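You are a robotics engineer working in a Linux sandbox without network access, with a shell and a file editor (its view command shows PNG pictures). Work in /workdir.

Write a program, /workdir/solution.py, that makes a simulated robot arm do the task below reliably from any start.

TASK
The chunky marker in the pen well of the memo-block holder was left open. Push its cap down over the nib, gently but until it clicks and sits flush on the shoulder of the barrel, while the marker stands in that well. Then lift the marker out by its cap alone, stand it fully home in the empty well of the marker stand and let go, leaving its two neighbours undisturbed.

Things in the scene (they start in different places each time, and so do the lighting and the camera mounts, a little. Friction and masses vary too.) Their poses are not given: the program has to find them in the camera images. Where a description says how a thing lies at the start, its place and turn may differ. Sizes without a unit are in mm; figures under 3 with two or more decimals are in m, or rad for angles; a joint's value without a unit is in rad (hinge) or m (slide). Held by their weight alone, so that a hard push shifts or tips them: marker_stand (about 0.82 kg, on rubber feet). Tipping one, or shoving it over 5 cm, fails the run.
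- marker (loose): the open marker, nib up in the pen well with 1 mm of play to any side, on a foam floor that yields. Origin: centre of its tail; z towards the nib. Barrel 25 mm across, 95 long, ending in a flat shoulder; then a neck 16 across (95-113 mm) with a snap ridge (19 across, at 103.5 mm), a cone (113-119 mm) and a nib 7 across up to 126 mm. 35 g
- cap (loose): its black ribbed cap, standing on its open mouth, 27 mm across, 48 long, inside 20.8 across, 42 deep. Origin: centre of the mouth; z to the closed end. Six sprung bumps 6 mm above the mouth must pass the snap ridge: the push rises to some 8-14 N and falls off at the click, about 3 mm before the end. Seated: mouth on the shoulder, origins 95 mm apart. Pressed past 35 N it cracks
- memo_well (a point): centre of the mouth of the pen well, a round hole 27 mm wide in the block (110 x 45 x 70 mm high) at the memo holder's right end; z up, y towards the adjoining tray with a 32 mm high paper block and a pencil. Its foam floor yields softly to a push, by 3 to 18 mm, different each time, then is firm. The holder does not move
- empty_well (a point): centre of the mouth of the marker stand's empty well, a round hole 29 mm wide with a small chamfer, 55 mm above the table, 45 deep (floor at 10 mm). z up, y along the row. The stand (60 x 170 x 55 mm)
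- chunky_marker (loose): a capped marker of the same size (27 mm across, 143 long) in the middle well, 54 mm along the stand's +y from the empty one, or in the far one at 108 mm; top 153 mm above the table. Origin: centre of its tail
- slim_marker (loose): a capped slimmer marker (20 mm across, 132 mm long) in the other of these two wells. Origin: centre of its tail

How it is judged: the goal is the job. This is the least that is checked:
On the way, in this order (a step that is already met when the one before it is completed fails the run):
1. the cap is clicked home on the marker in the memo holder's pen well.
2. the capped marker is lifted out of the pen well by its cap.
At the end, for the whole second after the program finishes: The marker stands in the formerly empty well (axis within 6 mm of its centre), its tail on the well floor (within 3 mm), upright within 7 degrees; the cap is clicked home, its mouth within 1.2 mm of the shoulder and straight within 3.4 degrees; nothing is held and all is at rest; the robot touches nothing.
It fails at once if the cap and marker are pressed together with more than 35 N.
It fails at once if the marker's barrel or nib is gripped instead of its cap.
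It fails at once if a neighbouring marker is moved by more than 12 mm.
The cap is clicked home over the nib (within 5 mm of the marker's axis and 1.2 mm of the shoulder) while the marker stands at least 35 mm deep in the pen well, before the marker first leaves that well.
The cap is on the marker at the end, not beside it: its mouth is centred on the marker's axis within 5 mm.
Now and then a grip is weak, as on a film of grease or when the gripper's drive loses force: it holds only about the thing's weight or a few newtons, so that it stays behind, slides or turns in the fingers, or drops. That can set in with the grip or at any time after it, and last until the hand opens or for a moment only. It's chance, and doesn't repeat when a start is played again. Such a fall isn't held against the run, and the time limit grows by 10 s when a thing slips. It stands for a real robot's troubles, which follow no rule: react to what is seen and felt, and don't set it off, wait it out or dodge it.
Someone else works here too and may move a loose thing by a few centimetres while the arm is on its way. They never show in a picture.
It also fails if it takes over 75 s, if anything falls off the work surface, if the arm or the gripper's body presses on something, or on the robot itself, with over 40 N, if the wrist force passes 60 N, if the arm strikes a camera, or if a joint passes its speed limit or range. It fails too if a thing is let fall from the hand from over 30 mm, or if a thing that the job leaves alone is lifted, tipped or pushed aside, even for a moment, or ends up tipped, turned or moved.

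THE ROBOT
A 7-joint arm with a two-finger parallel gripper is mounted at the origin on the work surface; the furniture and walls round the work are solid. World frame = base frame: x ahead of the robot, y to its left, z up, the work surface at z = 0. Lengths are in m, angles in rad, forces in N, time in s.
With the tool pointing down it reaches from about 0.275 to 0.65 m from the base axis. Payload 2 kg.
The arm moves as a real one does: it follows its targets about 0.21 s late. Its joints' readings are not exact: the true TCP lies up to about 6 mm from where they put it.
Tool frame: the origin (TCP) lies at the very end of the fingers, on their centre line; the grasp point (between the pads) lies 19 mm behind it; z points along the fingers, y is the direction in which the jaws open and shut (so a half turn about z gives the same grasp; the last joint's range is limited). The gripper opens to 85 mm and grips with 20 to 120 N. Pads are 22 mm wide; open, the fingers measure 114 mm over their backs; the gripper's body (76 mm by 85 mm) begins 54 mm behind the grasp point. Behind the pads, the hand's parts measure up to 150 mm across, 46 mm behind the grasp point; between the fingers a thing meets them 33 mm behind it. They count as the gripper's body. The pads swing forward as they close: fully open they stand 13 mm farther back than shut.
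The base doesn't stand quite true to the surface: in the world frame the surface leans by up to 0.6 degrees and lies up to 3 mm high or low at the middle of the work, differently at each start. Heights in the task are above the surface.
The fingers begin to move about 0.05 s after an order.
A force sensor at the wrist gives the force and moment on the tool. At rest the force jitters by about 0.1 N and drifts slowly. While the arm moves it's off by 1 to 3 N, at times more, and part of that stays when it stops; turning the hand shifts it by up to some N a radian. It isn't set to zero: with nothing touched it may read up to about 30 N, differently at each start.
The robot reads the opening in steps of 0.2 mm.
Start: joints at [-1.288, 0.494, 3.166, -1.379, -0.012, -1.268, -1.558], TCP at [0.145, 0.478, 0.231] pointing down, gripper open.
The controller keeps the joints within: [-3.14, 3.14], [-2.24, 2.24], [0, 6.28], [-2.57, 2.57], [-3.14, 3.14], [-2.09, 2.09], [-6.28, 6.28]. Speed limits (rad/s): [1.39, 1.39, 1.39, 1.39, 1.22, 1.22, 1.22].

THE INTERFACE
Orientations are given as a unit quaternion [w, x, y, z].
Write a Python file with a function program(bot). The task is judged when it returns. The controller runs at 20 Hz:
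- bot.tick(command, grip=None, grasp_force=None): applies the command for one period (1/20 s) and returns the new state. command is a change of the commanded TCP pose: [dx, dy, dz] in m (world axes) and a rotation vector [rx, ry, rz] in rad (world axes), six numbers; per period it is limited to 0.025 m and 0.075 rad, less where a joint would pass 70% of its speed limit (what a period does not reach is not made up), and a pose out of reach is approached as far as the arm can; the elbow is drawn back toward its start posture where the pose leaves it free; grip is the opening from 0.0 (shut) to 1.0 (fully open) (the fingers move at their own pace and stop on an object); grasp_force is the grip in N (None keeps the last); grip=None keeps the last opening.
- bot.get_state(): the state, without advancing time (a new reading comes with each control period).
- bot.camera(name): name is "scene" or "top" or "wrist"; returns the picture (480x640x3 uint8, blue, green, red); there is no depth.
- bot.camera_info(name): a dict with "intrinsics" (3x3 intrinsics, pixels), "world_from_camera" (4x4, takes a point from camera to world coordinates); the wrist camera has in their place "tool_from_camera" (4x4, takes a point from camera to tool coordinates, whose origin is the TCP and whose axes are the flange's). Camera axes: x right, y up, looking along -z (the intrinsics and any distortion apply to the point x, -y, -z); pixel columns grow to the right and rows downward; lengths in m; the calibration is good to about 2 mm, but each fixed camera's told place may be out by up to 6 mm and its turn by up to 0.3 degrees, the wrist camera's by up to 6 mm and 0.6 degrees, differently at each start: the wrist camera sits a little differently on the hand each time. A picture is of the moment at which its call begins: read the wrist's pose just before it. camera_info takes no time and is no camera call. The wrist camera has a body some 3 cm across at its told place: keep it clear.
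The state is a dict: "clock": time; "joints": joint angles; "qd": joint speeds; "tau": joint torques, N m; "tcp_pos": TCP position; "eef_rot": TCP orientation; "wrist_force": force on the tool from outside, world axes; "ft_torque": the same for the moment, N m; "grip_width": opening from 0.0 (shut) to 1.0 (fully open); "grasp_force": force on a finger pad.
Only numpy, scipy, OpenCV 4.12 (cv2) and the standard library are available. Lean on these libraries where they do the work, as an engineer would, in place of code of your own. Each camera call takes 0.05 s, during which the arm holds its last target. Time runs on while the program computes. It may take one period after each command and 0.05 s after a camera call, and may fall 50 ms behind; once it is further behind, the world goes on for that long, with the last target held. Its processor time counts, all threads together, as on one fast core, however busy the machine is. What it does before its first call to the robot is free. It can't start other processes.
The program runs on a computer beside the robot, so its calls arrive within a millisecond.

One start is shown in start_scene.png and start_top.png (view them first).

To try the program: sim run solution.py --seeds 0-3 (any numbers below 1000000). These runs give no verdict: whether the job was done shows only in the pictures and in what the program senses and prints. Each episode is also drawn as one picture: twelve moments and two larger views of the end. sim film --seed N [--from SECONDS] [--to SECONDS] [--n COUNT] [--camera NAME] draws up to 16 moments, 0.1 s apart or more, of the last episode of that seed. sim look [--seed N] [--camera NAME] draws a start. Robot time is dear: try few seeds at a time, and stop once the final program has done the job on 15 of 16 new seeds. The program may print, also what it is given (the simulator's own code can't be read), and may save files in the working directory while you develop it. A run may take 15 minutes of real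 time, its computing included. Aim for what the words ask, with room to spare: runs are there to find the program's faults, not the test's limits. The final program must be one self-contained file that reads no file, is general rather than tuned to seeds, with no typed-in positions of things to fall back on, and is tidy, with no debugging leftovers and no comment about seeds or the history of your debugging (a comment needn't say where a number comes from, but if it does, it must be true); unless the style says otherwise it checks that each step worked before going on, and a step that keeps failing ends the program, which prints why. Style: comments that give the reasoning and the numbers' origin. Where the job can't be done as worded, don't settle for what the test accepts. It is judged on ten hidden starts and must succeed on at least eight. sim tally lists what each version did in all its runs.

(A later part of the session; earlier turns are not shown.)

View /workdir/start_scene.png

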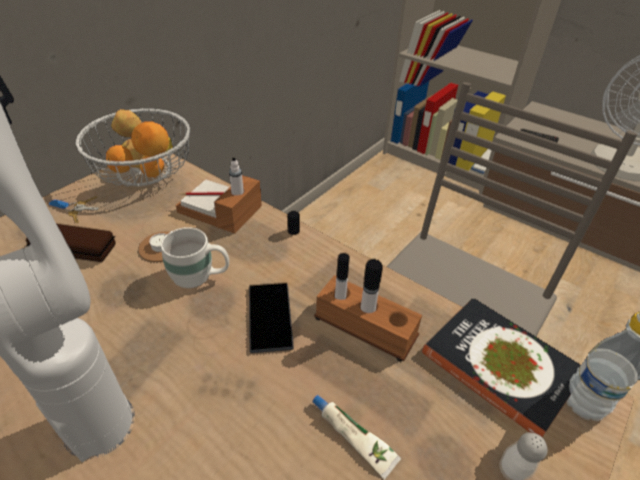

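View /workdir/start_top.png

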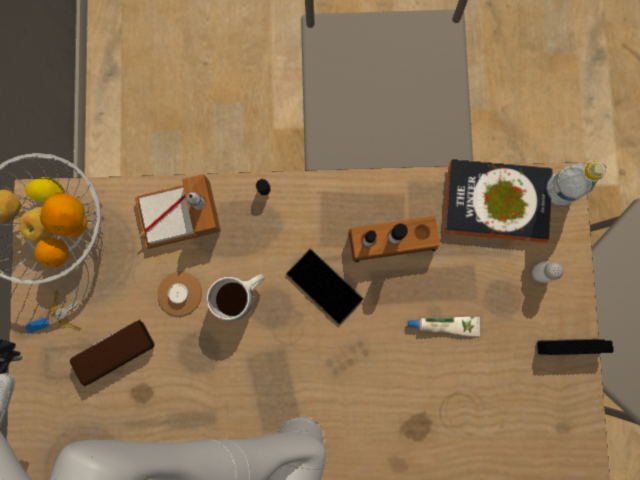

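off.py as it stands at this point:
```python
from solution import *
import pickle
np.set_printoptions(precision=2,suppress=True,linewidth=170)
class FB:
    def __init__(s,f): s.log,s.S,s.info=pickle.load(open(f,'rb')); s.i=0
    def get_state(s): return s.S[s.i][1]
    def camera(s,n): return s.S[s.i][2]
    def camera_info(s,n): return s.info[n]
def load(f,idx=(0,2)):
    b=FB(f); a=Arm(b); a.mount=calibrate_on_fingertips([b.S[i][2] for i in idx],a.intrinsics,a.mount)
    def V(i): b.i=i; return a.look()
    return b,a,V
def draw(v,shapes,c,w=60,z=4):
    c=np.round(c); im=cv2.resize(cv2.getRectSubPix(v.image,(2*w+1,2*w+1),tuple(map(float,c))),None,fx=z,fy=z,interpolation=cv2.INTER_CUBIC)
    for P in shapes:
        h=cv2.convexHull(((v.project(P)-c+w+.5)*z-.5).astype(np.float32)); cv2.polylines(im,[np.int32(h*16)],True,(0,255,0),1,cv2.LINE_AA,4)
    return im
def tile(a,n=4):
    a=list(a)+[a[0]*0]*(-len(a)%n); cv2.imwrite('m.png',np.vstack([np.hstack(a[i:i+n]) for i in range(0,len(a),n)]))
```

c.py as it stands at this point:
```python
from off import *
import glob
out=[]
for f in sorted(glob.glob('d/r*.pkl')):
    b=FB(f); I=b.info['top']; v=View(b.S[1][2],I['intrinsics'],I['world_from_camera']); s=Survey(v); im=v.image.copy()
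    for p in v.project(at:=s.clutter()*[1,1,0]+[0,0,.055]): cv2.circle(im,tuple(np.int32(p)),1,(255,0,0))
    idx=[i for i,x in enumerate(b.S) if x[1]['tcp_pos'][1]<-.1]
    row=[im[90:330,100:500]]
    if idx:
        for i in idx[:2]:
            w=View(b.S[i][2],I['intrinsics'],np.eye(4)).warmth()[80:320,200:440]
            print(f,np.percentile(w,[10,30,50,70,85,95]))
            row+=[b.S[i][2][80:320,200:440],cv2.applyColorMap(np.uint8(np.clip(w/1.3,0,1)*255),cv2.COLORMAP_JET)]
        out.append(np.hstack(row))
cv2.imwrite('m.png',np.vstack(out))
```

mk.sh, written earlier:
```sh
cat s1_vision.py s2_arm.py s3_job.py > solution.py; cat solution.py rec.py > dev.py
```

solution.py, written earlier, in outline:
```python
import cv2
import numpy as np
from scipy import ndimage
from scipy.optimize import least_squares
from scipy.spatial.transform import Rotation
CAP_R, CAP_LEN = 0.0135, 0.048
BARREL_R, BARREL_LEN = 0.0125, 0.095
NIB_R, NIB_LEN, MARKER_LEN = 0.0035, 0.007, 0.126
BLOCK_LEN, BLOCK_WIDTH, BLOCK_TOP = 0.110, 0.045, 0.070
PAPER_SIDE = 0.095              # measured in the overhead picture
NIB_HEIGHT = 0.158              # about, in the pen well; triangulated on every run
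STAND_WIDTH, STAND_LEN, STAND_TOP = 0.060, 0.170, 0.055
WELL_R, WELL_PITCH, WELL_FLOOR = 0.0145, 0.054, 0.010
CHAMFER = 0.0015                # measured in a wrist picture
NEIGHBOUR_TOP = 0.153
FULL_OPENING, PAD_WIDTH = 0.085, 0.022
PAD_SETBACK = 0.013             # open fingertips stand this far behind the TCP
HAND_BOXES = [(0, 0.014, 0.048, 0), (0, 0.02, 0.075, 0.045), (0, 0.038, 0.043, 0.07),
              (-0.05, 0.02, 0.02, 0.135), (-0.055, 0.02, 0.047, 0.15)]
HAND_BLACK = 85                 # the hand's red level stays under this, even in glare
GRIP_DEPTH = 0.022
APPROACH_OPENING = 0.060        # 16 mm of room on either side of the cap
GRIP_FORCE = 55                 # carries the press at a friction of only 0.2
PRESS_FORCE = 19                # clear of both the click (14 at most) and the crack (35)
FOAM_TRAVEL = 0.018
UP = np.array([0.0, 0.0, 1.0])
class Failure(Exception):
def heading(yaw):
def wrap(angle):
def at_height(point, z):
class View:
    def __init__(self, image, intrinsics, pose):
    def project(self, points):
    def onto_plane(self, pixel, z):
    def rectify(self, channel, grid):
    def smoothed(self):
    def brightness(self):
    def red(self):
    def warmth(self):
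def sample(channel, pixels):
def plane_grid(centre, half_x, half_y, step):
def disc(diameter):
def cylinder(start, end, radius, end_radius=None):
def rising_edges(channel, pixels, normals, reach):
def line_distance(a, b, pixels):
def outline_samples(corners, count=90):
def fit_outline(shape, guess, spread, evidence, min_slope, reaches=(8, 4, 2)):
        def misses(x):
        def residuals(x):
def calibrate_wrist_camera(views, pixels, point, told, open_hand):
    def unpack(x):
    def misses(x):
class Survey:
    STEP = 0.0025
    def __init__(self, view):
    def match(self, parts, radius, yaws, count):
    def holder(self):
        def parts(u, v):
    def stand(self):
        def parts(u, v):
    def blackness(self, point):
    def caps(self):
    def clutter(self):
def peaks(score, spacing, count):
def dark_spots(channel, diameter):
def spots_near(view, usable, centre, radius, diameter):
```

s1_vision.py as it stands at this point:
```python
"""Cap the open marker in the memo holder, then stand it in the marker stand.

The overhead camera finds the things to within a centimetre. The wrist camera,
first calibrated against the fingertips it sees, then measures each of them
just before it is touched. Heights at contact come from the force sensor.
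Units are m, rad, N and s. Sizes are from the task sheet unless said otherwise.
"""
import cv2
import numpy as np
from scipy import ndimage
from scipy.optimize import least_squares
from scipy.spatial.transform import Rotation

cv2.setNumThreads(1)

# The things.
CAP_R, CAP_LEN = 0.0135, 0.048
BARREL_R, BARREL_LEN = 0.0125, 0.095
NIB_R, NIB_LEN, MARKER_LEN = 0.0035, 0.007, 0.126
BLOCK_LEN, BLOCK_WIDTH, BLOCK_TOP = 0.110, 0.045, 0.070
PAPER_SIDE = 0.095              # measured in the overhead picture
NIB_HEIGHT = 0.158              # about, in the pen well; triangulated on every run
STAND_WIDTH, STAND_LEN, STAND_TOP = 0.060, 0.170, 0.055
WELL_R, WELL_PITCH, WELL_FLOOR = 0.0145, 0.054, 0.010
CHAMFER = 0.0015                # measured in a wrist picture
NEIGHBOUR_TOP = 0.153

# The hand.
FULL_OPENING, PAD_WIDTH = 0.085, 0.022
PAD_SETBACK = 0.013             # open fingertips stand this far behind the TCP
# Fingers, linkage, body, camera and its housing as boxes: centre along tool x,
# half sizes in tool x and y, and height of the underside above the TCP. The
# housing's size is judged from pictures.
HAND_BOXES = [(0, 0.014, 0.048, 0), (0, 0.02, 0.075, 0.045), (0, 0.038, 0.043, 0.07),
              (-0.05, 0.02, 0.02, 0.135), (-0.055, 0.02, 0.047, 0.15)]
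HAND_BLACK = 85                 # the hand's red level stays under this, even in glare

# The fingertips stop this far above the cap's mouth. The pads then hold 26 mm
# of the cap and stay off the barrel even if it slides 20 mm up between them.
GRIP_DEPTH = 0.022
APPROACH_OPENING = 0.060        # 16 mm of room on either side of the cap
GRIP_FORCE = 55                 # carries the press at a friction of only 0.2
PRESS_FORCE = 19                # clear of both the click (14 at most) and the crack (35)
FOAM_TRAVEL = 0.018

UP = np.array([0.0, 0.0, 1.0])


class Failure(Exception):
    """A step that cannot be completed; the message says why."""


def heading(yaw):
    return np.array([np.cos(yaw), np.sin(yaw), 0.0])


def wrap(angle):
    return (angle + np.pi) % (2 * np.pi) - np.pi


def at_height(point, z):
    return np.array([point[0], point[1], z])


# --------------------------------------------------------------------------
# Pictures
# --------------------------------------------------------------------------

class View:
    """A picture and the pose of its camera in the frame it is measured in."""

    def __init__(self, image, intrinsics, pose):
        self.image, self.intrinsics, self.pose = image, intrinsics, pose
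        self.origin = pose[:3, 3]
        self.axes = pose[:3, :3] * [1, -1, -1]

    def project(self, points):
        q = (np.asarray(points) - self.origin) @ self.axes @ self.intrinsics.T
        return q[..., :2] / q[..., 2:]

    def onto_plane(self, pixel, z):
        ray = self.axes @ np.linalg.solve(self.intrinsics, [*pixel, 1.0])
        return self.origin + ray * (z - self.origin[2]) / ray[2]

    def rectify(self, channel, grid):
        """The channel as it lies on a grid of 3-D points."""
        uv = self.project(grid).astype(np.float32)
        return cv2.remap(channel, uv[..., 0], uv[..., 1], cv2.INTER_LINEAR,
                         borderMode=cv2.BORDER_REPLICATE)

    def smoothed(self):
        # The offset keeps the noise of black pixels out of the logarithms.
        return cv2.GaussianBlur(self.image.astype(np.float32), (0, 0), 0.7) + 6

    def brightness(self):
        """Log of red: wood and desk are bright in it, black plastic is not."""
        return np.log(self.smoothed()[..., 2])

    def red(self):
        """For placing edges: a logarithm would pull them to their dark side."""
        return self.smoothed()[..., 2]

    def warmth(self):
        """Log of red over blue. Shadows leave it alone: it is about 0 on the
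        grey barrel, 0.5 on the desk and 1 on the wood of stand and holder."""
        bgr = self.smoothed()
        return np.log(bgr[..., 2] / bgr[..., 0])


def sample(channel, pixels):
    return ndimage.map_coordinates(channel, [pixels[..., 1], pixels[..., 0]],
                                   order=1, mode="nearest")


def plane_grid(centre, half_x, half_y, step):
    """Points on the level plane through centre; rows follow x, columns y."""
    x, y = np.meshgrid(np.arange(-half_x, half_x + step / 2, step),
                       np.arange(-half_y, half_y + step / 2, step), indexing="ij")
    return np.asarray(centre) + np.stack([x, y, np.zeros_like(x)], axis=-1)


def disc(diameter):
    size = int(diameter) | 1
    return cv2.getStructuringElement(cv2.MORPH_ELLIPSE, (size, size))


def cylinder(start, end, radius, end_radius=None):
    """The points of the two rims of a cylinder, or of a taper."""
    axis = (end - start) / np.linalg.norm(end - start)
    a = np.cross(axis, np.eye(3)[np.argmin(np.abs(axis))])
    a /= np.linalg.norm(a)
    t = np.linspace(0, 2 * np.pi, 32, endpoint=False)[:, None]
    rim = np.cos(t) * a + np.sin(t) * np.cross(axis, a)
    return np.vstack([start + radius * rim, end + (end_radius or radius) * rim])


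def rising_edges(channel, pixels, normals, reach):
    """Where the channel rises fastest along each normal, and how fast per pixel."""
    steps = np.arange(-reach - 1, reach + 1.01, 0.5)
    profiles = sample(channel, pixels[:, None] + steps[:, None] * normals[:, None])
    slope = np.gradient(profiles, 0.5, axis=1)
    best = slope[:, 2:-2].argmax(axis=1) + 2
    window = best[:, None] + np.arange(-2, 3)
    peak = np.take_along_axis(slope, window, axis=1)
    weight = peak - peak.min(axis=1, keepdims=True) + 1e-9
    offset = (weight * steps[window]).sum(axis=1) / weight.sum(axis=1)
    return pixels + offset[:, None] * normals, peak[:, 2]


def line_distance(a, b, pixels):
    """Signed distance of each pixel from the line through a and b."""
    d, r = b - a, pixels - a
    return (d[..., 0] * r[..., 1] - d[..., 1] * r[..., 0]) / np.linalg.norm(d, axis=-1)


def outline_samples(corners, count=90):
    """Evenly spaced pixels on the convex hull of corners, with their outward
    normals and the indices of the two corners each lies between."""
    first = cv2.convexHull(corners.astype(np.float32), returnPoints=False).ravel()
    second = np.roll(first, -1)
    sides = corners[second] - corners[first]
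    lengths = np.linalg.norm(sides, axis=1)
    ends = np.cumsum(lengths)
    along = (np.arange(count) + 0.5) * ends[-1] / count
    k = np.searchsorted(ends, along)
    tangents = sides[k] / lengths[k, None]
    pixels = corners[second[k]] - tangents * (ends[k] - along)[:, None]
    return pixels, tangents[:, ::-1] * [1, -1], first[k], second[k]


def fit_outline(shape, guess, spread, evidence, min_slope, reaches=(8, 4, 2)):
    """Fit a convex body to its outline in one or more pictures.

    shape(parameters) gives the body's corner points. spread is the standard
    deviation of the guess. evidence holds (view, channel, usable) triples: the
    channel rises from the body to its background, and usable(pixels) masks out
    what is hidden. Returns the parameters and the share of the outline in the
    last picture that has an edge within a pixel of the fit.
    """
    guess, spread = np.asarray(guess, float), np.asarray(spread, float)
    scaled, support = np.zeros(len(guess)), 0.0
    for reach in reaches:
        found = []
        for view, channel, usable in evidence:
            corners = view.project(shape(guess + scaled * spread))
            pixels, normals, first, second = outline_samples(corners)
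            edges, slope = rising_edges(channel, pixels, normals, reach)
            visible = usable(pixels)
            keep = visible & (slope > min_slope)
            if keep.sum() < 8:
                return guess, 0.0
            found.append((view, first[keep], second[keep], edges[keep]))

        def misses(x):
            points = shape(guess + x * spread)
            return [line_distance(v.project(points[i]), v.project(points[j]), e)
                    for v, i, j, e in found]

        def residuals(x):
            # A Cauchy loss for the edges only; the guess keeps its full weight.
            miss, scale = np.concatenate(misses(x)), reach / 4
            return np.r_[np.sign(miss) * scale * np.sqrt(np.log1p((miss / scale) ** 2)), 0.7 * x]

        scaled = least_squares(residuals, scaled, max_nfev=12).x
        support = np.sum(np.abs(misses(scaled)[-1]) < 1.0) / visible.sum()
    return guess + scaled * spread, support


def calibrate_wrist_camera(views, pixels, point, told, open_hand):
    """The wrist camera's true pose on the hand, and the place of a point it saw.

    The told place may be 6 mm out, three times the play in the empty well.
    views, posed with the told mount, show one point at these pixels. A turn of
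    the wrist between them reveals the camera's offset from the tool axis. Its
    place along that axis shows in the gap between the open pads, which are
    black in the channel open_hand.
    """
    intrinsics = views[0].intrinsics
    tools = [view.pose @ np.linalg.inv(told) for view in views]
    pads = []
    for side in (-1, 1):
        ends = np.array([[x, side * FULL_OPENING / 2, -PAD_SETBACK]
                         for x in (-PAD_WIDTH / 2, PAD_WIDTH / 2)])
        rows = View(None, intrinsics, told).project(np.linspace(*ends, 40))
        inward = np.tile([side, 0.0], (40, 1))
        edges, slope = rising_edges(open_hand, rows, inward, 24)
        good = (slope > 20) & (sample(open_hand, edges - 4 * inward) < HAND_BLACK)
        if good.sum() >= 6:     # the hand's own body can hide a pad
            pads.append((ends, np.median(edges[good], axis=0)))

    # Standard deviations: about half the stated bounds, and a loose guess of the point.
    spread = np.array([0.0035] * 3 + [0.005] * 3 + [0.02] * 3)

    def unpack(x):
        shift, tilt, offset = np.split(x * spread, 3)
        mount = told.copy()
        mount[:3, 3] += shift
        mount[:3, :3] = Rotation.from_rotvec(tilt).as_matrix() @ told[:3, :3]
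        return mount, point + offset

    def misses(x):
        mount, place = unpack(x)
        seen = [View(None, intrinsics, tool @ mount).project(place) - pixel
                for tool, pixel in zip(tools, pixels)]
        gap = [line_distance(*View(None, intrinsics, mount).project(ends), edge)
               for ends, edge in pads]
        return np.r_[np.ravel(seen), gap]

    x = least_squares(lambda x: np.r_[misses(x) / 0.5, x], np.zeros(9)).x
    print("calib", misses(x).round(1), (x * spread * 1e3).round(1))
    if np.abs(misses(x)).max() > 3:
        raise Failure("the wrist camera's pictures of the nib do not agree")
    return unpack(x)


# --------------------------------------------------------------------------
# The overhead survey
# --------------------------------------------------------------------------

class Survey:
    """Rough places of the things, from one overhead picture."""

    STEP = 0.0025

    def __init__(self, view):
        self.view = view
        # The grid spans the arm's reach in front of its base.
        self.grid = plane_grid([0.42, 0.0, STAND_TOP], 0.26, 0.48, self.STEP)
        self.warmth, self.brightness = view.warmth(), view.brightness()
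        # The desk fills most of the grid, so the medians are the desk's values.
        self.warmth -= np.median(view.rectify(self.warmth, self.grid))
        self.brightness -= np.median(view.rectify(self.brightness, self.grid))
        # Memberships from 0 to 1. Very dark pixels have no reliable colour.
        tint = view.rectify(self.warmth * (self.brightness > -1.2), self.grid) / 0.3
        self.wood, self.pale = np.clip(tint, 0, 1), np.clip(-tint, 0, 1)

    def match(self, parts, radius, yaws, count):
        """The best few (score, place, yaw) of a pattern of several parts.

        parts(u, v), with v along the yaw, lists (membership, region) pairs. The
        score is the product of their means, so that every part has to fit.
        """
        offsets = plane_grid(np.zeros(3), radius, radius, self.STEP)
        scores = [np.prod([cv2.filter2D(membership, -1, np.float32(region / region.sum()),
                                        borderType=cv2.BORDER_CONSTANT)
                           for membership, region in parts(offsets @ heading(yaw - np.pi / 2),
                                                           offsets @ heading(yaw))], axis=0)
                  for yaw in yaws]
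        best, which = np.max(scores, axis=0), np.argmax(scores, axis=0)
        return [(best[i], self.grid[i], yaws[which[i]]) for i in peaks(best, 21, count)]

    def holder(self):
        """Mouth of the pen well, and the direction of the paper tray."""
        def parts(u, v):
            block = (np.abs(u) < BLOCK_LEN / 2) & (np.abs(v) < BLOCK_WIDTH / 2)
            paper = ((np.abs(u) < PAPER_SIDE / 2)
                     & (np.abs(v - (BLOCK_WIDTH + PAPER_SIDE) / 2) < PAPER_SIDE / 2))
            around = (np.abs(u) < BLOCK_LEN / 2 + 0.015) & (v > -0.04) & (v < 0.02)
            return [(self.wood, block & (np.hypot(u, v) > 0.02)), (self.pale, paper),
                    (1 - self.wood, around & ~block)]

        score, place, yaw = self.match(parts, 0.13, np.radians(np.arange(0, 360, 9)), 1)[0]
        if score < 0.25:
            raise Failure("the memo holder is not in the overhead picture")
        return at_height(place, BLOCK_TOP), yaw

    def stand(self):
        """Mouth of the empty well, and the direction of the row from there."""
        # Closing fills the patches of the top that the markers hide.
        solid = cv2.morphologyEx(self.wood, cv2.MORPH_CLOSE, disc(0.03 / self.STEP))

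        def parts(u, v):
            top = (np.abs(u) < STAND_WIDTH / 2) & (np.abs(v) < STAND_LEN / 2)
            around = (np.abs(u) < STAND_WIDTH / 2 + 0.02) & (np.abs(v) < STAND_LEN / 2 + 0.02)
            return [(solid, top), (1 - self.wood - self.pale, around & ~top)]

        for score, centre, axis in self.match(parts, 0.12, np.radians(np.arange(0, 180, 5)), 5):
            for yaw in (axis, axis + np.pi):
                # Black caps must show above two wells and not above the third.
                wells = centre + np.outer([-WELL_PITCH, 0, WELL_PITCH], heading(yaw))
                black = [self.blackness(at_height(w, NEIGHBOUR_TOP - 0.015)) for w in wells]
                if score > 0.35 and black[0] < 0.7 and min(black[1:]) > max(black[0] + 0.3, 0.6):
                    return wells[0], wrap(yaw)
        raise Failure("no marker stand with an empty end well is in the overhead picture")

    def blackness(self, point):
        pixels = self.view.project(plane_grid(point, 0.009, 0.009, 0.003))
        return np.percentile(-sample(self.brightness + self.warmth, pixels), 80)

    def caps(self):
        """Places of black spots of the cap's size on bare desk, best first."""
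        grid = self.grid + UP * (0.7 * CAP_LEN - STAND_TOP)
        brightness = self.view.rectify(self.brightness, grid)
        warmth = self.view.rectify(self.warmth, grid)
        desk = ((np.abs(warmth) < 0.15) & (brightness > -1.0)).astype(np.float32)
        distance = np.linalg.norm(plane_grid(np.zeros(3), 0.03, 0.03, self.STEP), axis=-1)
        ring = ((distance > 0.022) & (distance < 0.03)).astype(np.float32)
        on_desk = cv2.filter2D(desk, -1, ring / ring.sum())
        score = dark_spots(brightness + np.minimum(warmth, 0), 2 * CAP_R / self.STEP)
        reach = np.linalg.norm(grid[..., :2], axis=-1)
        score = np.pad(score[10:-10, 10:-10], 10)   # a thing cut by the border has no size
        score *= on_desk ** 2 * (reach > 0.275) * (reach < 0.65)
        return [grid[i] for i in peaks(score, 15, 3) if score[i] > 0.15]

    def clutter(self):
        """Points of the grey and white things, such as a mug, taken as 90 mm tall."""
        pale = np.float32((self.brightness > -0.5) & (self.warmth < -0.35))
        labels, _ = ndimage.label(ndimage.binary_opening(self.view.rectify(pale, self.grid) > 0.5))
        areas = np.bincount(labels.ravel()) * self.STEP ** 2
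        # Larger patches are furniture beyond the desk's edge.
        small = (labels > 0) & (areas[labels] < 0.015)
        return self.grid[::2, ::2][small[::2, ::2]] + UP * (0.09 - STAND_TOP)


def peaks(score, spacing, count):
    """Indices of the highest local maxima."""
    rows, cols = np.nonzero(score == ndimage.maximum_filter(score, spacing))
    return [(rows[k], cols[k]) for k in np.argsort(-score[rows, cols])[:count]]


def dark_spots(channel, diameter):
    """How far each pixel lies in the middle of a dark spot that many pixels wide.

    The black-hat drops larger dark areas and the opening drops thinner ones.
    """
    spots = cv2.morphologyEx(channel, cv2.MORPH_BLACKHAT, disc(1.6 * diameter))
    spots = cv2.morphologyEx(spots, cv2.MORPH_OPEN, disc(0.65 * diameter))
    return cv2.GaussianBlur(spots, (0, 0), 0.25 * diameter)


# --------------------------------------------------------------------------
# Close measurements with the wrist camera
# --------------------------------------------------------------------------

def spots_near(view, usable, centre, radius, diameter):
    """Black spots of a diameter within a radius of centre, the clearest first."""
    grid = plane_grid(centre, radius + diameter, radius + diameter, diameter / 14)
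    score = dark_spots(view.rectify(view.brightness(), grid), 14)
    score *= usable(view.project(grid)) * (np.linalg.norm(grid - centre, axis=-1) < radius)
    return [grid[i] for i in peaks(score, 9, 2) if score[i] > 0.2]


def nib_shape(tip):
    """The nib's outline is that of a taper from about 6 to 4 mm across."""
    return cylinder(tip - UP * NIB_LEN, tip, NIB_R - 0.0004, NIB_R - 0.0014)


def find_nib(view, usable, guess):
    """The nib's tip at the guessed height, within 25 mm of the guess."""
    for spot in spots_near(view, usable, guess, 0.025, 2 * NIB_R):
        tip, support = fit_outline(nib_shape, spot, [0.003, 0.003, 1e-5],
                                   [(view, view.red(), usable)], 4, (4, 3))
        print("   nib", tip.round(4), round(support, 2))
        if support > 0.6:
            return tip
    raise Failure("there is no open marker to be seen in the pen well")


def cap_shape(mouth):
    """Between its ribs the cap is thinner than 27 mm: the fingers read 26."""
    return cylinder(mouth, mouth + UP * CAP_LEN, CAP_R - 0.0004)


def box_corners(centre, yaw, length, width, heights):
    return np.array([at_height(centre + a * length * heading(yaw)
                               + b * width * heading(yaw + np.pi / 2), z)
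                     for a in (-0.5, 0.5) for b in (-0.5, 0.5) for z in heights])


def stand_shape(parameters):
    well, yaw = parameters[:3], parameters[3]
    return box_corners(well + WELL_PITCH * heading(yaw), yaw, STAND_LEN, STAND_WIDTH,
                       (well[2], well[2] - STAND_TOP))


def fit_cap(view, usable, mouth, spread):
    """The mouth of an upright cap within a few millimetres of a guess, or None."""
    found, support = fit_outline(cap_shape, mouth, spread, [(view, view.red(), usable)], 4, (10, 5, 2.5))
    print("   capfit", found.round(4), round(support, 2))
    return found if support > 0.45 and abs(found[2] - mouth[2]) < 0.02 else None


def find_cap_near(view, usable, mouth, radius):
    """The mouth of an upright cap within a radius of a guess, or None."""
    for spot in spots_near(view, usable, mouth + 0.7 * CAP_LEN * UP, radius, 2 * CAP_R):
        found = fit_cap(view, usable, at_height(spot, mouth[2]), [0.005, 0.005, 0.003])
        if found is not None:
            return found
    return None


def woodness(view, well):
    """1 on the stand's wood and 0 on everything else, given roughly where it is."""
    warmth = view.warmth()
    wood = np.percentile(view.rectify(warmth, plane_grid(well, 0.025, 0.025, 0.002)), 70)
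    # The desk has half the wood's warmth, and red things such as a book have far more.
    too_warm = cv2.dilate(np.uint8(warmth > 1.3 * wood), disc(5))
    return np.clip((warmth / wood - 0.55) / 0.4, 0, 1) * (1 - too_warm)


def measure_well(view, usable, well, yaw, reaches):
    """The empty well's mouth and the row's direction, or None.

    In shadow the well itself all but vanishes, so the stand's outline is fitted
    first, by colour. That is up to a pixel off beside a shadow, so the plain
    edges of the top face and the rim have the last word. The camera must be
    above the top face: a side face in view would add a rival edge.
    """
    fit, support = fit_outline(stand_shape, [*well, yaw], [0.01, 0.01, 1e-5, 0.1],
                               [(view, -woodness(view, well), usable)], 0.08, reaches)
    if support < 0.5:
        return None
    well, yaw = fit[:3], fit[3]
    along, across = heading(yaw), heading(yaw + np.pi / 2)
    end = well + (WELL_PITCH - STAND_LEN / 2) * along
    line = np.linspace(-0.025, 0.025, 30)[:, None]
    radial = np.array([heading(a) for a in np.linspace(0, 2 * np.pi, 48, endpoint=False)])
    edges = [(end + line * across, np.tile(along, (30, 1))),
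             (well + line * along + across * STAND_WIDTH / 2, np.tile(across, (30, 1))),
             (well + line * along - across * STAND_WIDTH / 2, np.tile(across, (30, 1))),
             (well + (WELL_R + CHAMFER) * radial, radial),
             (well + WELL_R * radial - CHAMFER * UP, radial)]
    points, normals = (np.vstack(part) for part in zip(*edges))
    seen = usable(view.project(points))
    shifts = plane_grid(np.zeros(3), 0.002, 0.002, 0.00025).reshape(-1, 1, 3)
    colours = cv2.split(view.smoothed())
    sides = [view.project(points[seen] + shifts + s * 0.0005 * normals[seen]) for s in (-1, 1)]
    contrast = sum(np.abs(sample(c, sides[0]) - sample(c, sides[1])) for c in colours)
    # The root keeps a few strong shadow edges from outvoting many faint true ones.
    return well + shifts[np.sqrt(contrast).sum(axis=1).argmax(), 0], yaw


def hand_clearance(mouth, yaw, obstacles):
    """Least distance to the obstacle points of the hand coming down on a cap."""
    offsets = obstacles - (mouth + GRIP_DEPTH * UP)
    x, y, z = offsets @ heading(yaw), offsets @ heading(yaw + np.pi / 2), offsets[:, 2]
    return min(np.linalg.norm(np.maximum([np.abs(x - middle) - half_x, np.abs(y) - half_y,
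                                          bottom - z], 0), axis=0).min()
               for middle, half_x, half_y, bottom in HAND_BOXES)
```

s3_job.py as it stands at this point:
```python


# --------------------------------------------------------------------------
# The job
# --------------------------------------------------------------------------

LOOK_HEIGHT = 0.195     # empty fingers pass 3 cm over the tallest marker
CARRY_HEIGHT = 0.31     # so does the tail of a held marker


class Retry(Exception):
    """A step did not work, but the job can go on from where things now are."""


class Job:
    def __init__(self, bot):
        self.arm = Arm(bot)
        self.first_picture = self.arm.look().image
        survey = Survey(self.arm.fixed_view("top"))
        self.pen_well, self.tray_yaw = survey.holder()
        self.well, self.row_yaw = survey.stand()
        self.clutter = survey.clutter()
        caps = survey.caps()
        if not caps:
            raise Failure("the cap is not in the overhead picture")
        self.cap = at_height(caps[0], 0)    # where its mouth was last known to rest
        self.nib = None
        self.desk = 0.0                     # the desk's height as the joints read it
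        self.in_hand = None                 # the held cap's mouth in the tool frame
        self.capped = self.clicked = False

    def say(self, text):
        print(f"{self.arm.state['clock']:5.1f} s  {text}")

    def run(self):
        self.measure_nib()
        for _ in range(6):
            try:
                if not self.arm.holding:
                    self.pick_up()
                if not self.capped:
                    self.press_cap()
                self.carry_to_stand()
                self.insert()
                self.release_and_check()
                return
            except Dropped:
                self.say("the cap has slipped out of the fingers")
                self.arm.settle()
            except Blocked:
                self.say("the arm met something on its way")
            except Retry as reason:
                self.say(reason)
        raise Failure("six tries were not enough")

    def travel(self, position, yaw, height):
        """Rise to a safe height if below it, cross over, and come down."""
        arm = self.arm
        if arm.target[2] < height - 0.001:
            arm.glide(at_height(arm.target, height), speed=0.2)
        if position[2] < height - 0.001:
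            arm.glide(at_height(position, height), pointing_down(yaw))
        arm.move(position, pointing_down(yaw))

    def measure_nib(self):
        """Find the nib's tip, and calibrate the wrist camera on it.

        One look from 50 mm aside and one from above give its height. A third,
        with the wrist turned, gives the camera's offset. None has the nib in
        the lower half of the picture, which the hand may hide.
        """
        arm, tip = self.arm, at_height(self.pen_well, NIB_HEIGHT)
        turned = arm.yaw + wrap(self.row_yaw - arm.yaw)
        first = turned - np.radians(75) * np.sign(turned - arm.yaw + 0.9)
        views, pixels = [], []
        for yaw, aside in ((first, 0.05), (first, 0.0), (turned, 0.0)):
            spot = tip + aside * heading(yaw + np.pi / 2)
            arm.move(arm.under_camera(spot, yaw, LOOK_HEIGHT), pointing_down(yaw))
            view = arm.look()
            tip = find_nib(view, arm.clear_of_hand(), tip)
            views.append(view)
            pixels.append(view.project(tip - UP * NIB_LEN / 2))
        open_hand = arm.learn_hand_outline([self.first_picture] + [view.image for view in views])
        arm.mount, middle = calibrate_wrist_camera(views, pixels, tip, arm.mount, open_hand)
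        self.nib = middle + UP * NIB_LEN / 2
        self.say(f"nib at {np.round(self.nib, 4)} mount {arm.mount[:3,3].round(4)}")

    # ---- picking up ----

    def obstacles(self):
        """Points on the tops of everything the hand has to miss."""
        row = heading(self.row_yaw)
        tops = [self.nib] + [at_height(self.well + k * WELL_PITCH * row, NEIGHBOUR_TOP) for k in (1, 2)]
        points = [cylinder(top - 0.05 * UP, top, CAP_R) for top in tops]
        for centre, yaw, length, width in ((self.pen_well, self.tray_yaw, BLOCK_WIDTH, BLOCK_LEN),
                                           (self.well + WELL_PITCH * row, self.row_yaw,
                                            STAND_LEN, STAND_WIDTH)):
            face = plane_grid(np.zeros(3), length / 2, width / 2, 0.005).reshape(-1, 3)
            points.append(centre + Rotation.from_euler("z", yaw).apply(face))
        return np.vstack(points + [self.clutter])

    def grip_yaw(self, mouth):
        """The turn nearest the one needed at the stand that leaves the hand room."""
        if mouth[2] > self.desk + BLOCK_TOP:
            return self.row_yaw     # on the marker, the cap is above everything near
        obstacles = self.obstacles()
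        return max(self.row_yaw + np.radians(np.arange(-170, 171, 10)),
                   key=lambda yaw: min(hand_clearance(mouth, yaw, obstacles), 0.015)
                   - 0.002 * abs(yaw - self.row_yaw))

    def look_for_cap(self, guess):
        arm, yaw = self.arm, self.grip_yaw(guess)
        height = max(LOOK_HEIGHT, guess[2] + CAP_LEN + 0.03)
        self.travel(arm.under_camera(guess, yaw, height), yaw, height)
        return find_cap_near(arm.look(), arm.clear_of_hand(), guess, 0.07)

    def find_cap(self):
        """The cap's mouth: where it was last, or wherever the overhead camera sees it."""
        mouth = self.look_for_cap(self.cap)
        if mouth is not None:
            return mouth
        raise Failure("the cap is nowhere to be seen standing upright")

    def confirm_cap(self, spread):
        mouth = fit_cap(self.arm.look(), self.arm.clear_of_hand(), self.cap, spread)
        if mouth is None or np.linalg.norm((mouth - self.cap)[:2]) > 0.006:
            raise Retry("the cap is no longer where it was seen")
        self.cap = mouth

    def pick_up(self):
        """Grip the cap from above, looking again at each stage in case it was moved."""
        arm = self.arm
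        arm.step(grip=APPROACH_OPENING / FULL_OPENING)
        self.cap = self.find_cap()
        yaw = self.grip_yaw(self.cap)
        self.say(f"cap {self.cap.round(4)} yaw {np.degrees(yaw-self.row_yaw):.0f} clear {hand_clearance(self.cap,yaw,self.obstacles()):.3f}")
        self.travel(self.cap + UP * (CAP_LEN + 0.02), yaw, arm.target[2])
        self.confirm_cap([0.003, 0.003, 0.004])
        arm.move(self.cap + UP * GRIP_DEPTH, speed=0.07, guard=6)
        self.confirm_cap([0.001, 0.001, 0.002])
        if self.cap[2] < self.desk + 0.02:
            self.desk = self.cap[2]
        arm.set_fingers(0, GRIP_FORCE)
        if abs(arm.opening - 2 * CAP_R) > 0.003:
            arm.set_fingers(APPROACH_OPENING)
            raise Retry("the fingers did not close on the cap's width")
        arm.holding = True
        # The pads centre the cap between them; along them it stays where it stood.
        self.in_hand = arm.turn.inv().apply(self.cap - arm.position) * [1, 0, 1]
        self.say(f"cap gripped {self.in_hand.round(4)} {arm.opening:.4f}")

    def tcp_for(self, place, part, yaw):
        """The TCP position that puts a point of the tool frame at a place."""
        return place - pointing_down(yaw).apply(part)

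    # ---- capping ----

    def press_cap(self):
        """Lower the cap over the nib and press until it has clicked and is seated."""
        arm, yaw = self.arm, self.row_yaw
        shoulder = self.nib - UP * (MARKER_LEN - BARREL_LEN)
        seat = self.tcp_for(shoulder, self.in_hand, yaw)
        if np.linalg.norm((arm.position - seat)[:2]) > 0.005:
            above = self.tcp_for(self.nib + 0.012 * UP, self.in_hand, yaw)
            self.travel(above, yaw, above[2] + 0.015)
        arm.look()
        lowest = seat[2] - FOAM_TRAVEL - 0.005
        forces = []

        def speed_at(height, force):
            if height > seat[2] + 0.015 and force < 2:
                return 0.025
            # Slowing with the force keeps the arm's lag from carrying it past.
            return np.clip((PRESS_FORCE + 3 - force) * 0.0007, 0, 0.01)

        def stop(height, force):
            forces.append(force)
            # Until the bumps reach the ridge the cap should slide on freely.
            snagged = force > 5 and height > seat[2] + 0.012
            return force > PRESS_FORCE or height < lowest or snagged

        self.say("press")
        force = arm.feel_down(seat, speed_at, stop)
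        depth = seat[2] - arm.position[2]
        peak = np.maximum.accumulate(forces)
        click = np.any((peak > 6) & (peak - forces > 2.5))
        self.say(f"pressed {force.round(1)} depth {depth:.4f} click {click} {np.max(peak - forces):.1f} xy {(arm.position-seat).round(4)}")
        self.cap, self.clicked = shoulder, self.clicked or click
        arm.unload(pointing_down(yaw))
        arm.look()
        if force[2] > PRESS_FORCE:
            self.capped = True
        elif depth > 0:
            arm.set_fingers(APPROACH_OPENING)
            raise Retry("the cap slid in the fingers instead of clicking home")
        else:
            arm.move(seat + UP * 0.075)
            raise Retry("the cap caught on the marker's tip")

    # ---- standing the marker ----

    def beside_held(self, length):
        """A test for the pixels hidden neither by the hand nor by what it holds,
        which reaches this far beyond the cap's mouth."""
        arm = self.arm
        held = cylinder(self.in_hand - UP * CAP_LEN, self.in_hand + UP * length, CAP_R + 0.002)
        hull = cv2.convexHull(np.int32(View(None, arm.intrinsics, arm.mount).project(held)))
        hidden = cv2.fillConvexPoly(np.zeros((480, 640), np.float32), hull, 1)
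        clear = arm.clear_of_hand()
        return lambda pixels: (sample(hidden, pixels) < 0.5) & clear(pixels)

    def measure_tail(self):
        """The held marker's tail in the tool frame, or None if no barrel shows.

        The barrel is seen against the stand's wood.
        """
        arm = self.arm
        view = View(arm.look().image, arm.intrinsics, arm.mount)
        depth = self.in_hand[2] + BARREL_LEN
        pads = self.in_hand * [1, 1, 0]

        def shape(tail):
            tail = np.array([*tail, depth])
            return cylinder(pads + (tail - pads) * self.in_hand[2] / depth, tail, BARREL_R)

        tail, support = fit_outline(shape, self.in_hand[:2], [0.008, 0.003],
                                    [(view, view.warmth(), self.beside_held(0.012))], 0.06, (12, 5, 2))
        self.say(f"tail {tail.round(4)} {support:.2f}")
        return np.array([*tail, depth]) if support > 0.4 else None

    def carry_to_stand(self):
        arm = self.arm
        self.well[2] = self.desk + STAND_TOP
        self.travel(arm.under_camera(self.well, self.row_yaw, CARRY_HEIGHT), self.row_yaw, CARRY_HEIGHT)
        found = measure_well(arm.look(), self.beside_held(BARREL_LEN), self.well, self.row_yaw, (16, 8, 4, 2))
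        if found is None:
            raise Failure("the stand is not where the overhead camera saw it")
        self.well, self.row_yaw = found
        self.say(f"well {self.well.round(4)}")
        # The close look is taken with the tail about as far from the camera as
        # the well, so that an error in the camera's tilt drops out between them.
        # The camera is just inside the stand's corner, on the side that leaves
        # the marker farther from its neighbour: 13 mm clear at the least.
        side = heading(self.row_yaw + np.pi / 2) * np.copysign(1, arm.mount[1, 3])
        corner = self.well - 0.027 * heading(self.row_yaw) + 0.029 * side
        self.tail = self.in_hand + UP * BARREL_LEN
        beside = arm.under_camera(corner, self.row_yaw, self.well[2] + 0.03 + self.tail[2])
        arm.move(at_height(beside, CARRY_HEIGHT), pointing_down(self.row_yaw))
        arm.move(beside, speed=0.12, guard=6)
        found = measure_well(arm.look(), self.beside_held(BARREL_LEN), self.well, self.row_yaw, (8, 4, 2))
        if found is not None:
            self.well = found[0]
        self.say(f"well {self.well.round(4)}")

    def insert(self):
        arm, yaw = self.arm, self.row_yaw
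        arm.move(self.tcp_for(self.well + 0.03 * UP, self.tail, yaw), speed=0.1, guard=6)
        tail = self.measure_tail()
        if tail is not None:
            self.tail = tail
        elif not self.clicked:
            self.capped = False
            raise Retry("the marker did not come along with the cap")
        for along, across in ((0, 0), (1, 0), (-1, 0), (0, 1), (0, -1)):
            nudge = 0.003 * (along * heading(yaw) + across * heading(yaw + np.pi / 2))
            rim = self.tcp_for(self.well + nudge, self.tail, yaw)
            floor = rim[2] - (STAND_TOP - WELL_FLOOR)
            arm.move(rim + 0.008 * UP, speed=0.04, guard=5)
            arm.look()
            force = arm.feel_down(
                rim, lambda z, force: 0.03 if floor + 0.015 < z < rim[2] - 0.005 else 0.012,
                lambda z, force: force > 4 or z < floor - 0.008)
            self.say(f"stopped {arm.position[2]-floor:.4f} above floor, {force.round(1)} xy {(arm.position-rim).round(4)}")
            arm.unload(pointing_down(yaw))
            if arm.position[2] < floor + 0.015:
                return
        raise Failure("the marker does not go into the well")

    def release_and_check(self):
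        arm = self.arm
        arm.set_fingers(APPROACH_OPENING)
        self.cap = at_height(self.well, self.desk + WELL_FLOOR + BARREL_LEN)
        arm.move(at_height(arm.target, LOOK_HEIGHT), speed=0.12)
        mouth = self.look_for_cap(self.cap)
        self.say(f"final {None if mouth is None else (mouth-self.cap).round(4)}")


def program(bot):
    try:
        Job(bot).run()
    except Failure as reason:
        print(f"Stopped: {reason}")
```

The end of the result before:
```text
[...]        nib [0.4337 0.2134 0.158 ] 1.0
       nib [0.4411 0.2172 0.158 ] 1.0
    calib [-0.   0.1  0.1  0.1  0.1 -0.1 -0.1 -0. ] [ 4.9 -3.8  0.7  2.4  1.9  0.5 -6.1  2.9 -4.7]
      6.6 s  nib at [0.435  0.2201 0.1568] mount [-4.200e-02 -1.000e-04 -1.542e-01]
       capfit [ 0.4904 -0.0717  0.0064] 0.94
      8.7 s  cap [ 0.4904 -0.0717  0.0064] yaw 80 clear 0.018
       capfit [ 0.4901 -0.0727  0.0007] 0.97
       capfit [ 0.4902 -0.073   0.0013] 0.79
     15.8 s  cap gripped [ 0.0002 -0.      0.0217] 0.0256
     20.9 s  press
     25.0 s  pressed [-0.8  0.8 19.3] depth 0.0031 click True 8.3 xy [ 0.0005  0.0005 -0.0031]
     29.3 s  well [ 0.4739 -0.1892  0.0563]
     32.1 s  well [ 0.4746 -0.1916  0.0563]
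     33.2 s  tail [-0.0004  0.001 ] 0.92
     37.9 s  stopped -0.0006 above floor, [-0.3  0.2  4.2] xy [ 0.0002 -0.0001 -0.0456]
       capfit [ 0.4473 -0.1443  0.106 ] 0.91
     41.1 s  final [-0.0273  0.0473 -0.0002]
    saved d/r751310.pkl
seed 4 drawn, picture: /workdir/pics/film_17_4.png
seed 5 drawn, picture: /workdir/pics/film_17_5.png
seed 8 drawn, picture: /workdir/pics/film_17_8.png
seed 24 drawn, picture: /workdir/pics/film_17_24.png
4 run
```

```bash
cd /workdir; cat > off.py <<'E'
import solution
from solution import *
import pickle,re
np.set_printoptions(precision=2,suppress=True,linewidth=170)
class FB:
    def __init__(s,f): s.log,s.S,s.info=pickle.load(open(f,'rb')); s.i=0
    def get_state(s): return s.S[s.i][1]
    def camera(s,n): return s.S[s.i][2]
    def camera_info(s,n): return s.info[n]
def load(f):
    b=FB(f); a=Arm(b)
    def V(i): b.i=i; return a.look()
    b.i=1; sv=Survey(a.fixed_view('top')); tip=at_height(sv.holder()[0],NIB_HEIGHT); vs=[];px=[]
    for i in (2,3,4):
        v=V(i); tip=find_nib(v,a.clear_of_hand(),tip); vs.append(v); px.append(v.project(tip-UP*NIB_LEN/2))
    oh=a.learn_hand_outline([b.S[0][2]]+[v.image for v in vs]); a.mount,m=calibrate_wrist_camera(vs,px,tip,a.mount,oh)
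    return b,a,V
def draw(v,shapes,c,w=60,z=4,us=None):
    img=v.image.copy()
    if us is not None:
        g=np.stack(np.meshgrid(np.arange(640.),np.arange(480.)),-1); m=~us(g); img[m,0]=np.minimum(img[m,0].astype(int)+70,255)
    c=np.round(c); im=cv2.resize(cv2.getRectSubPix(img,(2*w+1,2*w+1),tuple(map(float,c))),None,fx=z,fy=z,interpolation=cv2.INTER_CUBIC)
    for P in shapes:
        h=cv2.convexHull(((v.project(P)-c+w+.5)*z-.5).astype(np.float32)); cv2.polylines(im,[np.int32(h*16)],True,(0,255,0),1,cv2.LINE_AA,4)
    return im[:480,:480]
def tile(a,n=4):
    a=list(a)+[a[0]*0]*(-len(a)%n); cv2.imwrite('m.png',np.vstack([np.hstack(a[i:i+n]) for i in range(0,len(a),n)]))
E
cat > c.py <<'E'
from off import *
out=[];o2=[]
for f,t in (('757204',(-.0004,-.0001)),('423559',(-.0005,0)),('766724',(.0002,-.0003)),('751310',(-.0004,.001))):
    b,a,V=load(f'd/r{f}.pkl'); j=Job.__new__(Job); j.arm=a; j.in_hand=np.array([-.0003,0,.021])
    i=[i for i,s in enumerate(b.S) if s[1]['tcp_pos'][1]<-.1 and s[0]=='wrist'][2]
    v=V(i); v=View(v.image,a.intrinsics,a.mount); sh=[cylinder(j.in_hand,np.array([*t,.116]),BARREL_R)]; c=v.project([0,0,.09])
    out.append(draw(v,sh,c,40,6,j.beside_held(.012)))
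    v.image=cv2.applyColorMap(np.uint8(np.clip(v.warmth()/1.3+.1,0,1)*255),cv2.COLORMAP_JET); o2.append(draw(v,sh,c,40,6))
tile(out+o2)
E
python3 c.py >/dev/null
```

View /workdir/m.png

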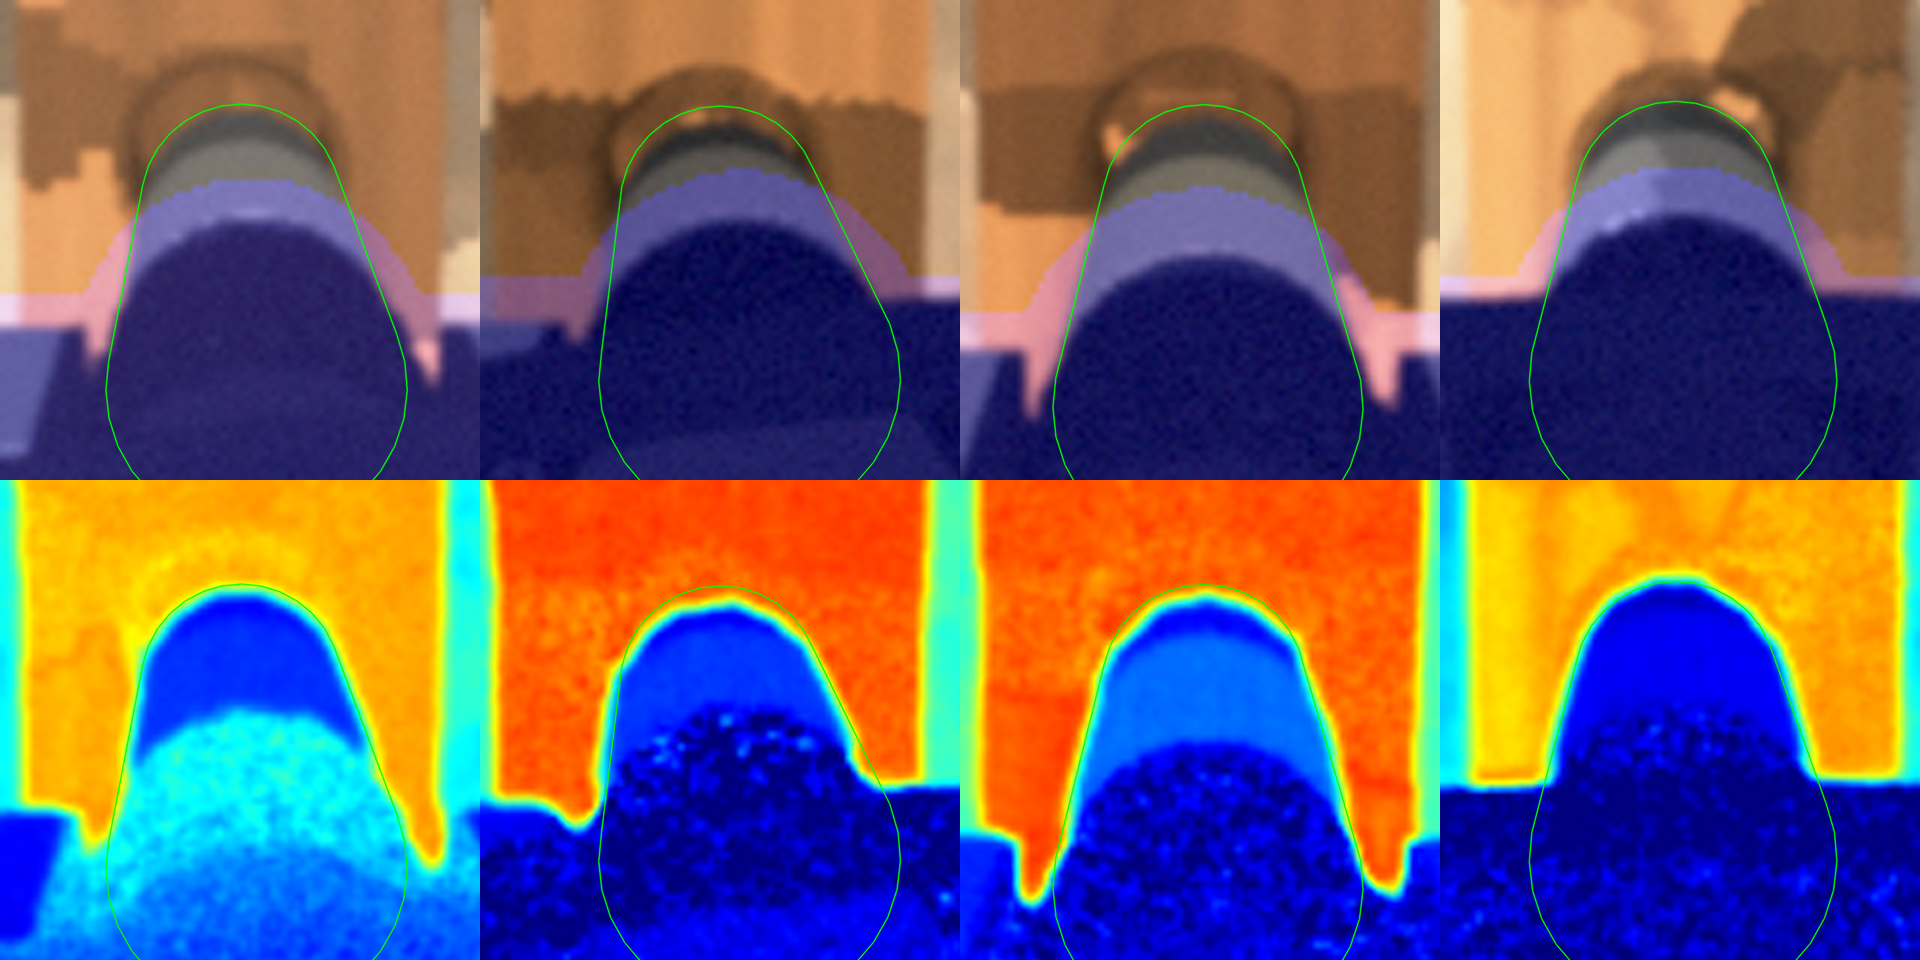

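```bash
cd /workdir; python3 - <<'E'
s=open('s1_vision.py').read()
s=s.replace("    a = np.cross(axis, np.eye(3)[np.argmin(np.abs(axis))])\n","    a = np.cross(axis, [1, 0, 0] if abs(axis[2]) > 0.7 else UP)\n")
open('s1_vision.py','w').write(s)
s=open('s3_job.py').read()
s=s.replace("self.beside_held(0.012)","self.beside_held(0.0)")
open('s3_job.py','w').write(s)
E
sh mk.sh
cat > c.py <<'E'
from off import *
out=[];o2=[]
for f,t in (('757204',(-.0004,-.0001)),('423559',(-.0005,0)),('766724',(.0002,-.0003)),('751310',(-.0004,.001))):
    b,a,V=load(f'd/r{f}.pkl'); j=Job.__new__(Job); j.arm=a; j.in_hand=np.array([-.0003,0,.021])
    i=[i for i,s in enumerate(b.S) if s[1]['tcp_pos'][1]<-.1 and s[0]=='wrist'][2]
    v=V(i); t=j.measure_tail();print('TAIL',t*1e3);v=View(v.image,a.intrinsics,a.mount); sh=[cylinder(j.in_hand,t,BARREL_R)]; c=v.project([0,0,.09])
    out.append(draw(v,sh,c,40,6))
    v=V(i+1);v=View(v.image,a.intrinsics,a.mount); o2.append(draw(v,sh,c,40,6))
tile(out+o2)
E
python3 c.py | grep -i tail
```

View /workdir/m.png

```text
 33.0 s  tail [ 0. -0.] 1.00
TAIL [  0.51  -0.2  116.  ]
 27.7 s  tail [0. 0.] 0.84
TAIL [  1.81   0.08 116.  ]
 34.1 s  tail [ 0. -0.] 0.97
TAIL [  1.82  -0.51 116.  ]
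 33.2 s  tail [-0.  0.] 1.00
TAIL [ -0.46   0.95 116.  ]
```

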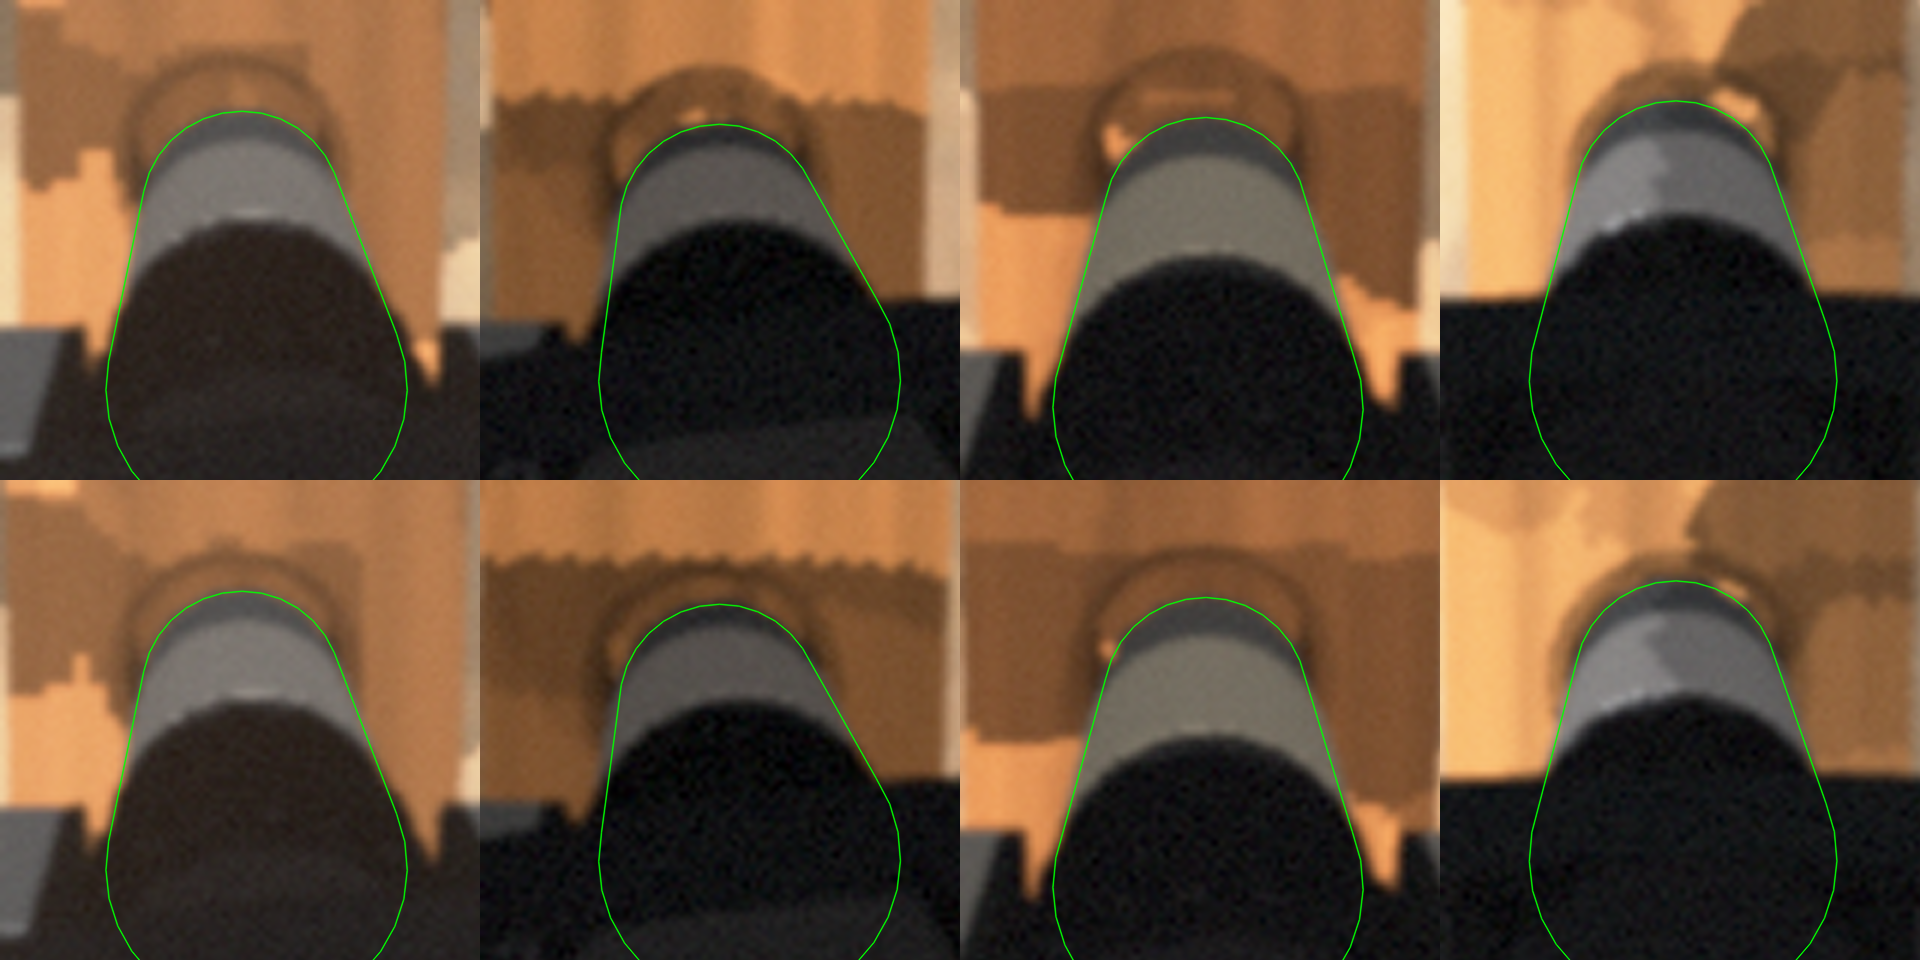

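```bash
cd /workdir; cat > c.py <<'E'
from off import *
for f in ('757204','423559','766724','751310'):
    b,a,V=load(f'd/r{f}.pkl'); j=Job.__new__(Job); j.arm=a; j.in_hand=np.array([-.0003,0,.021]); r=[]
    for i,s in enumerate(b.S):
        if s[0]=='wrist' and s[1]['grip_width']<.35:
            v=V(i); v=View(v.image,a.intrinsics,a.mount); cl=a.clear_of_hand()
            p,sup=fit_outline(lambda p:cylinder(j.in_hand-UP*.04,j.in_hand+UP*p[0],CAP_R),[0.008],[.015],[(v,v.red(),cl)],4,(10,4,2))
            r.append(f"{p[0]*1e3:.1f}({sup:.1f})")
    print('R',r)
E
python3 c.py | grep ^R
```

```text
R ['-0.3(1.0)', '5.3(1.0)', '4.9(0.9)', '4.7(0.9)', '4.6(0.9)', '4.5(1.0)']
R ['-3.4(0.5)', '1.8(0.6)', '0.8(0.6)', '0.8(0.5)', '0.8(0.5)', '0.7(0.6)']
R ['-2.9(0.6)', '-4.2(0.5)', '-5.0(0.6)', '-5.0(0.5)', '-5.1(0.6)', '-5.3(0.6)']
R ['-4.7(1.0)', '-0.8(0.8)', '0.3(0.9)', '0.7(0.9)', '0.7(0.9)', '0.4(0.9)']
```

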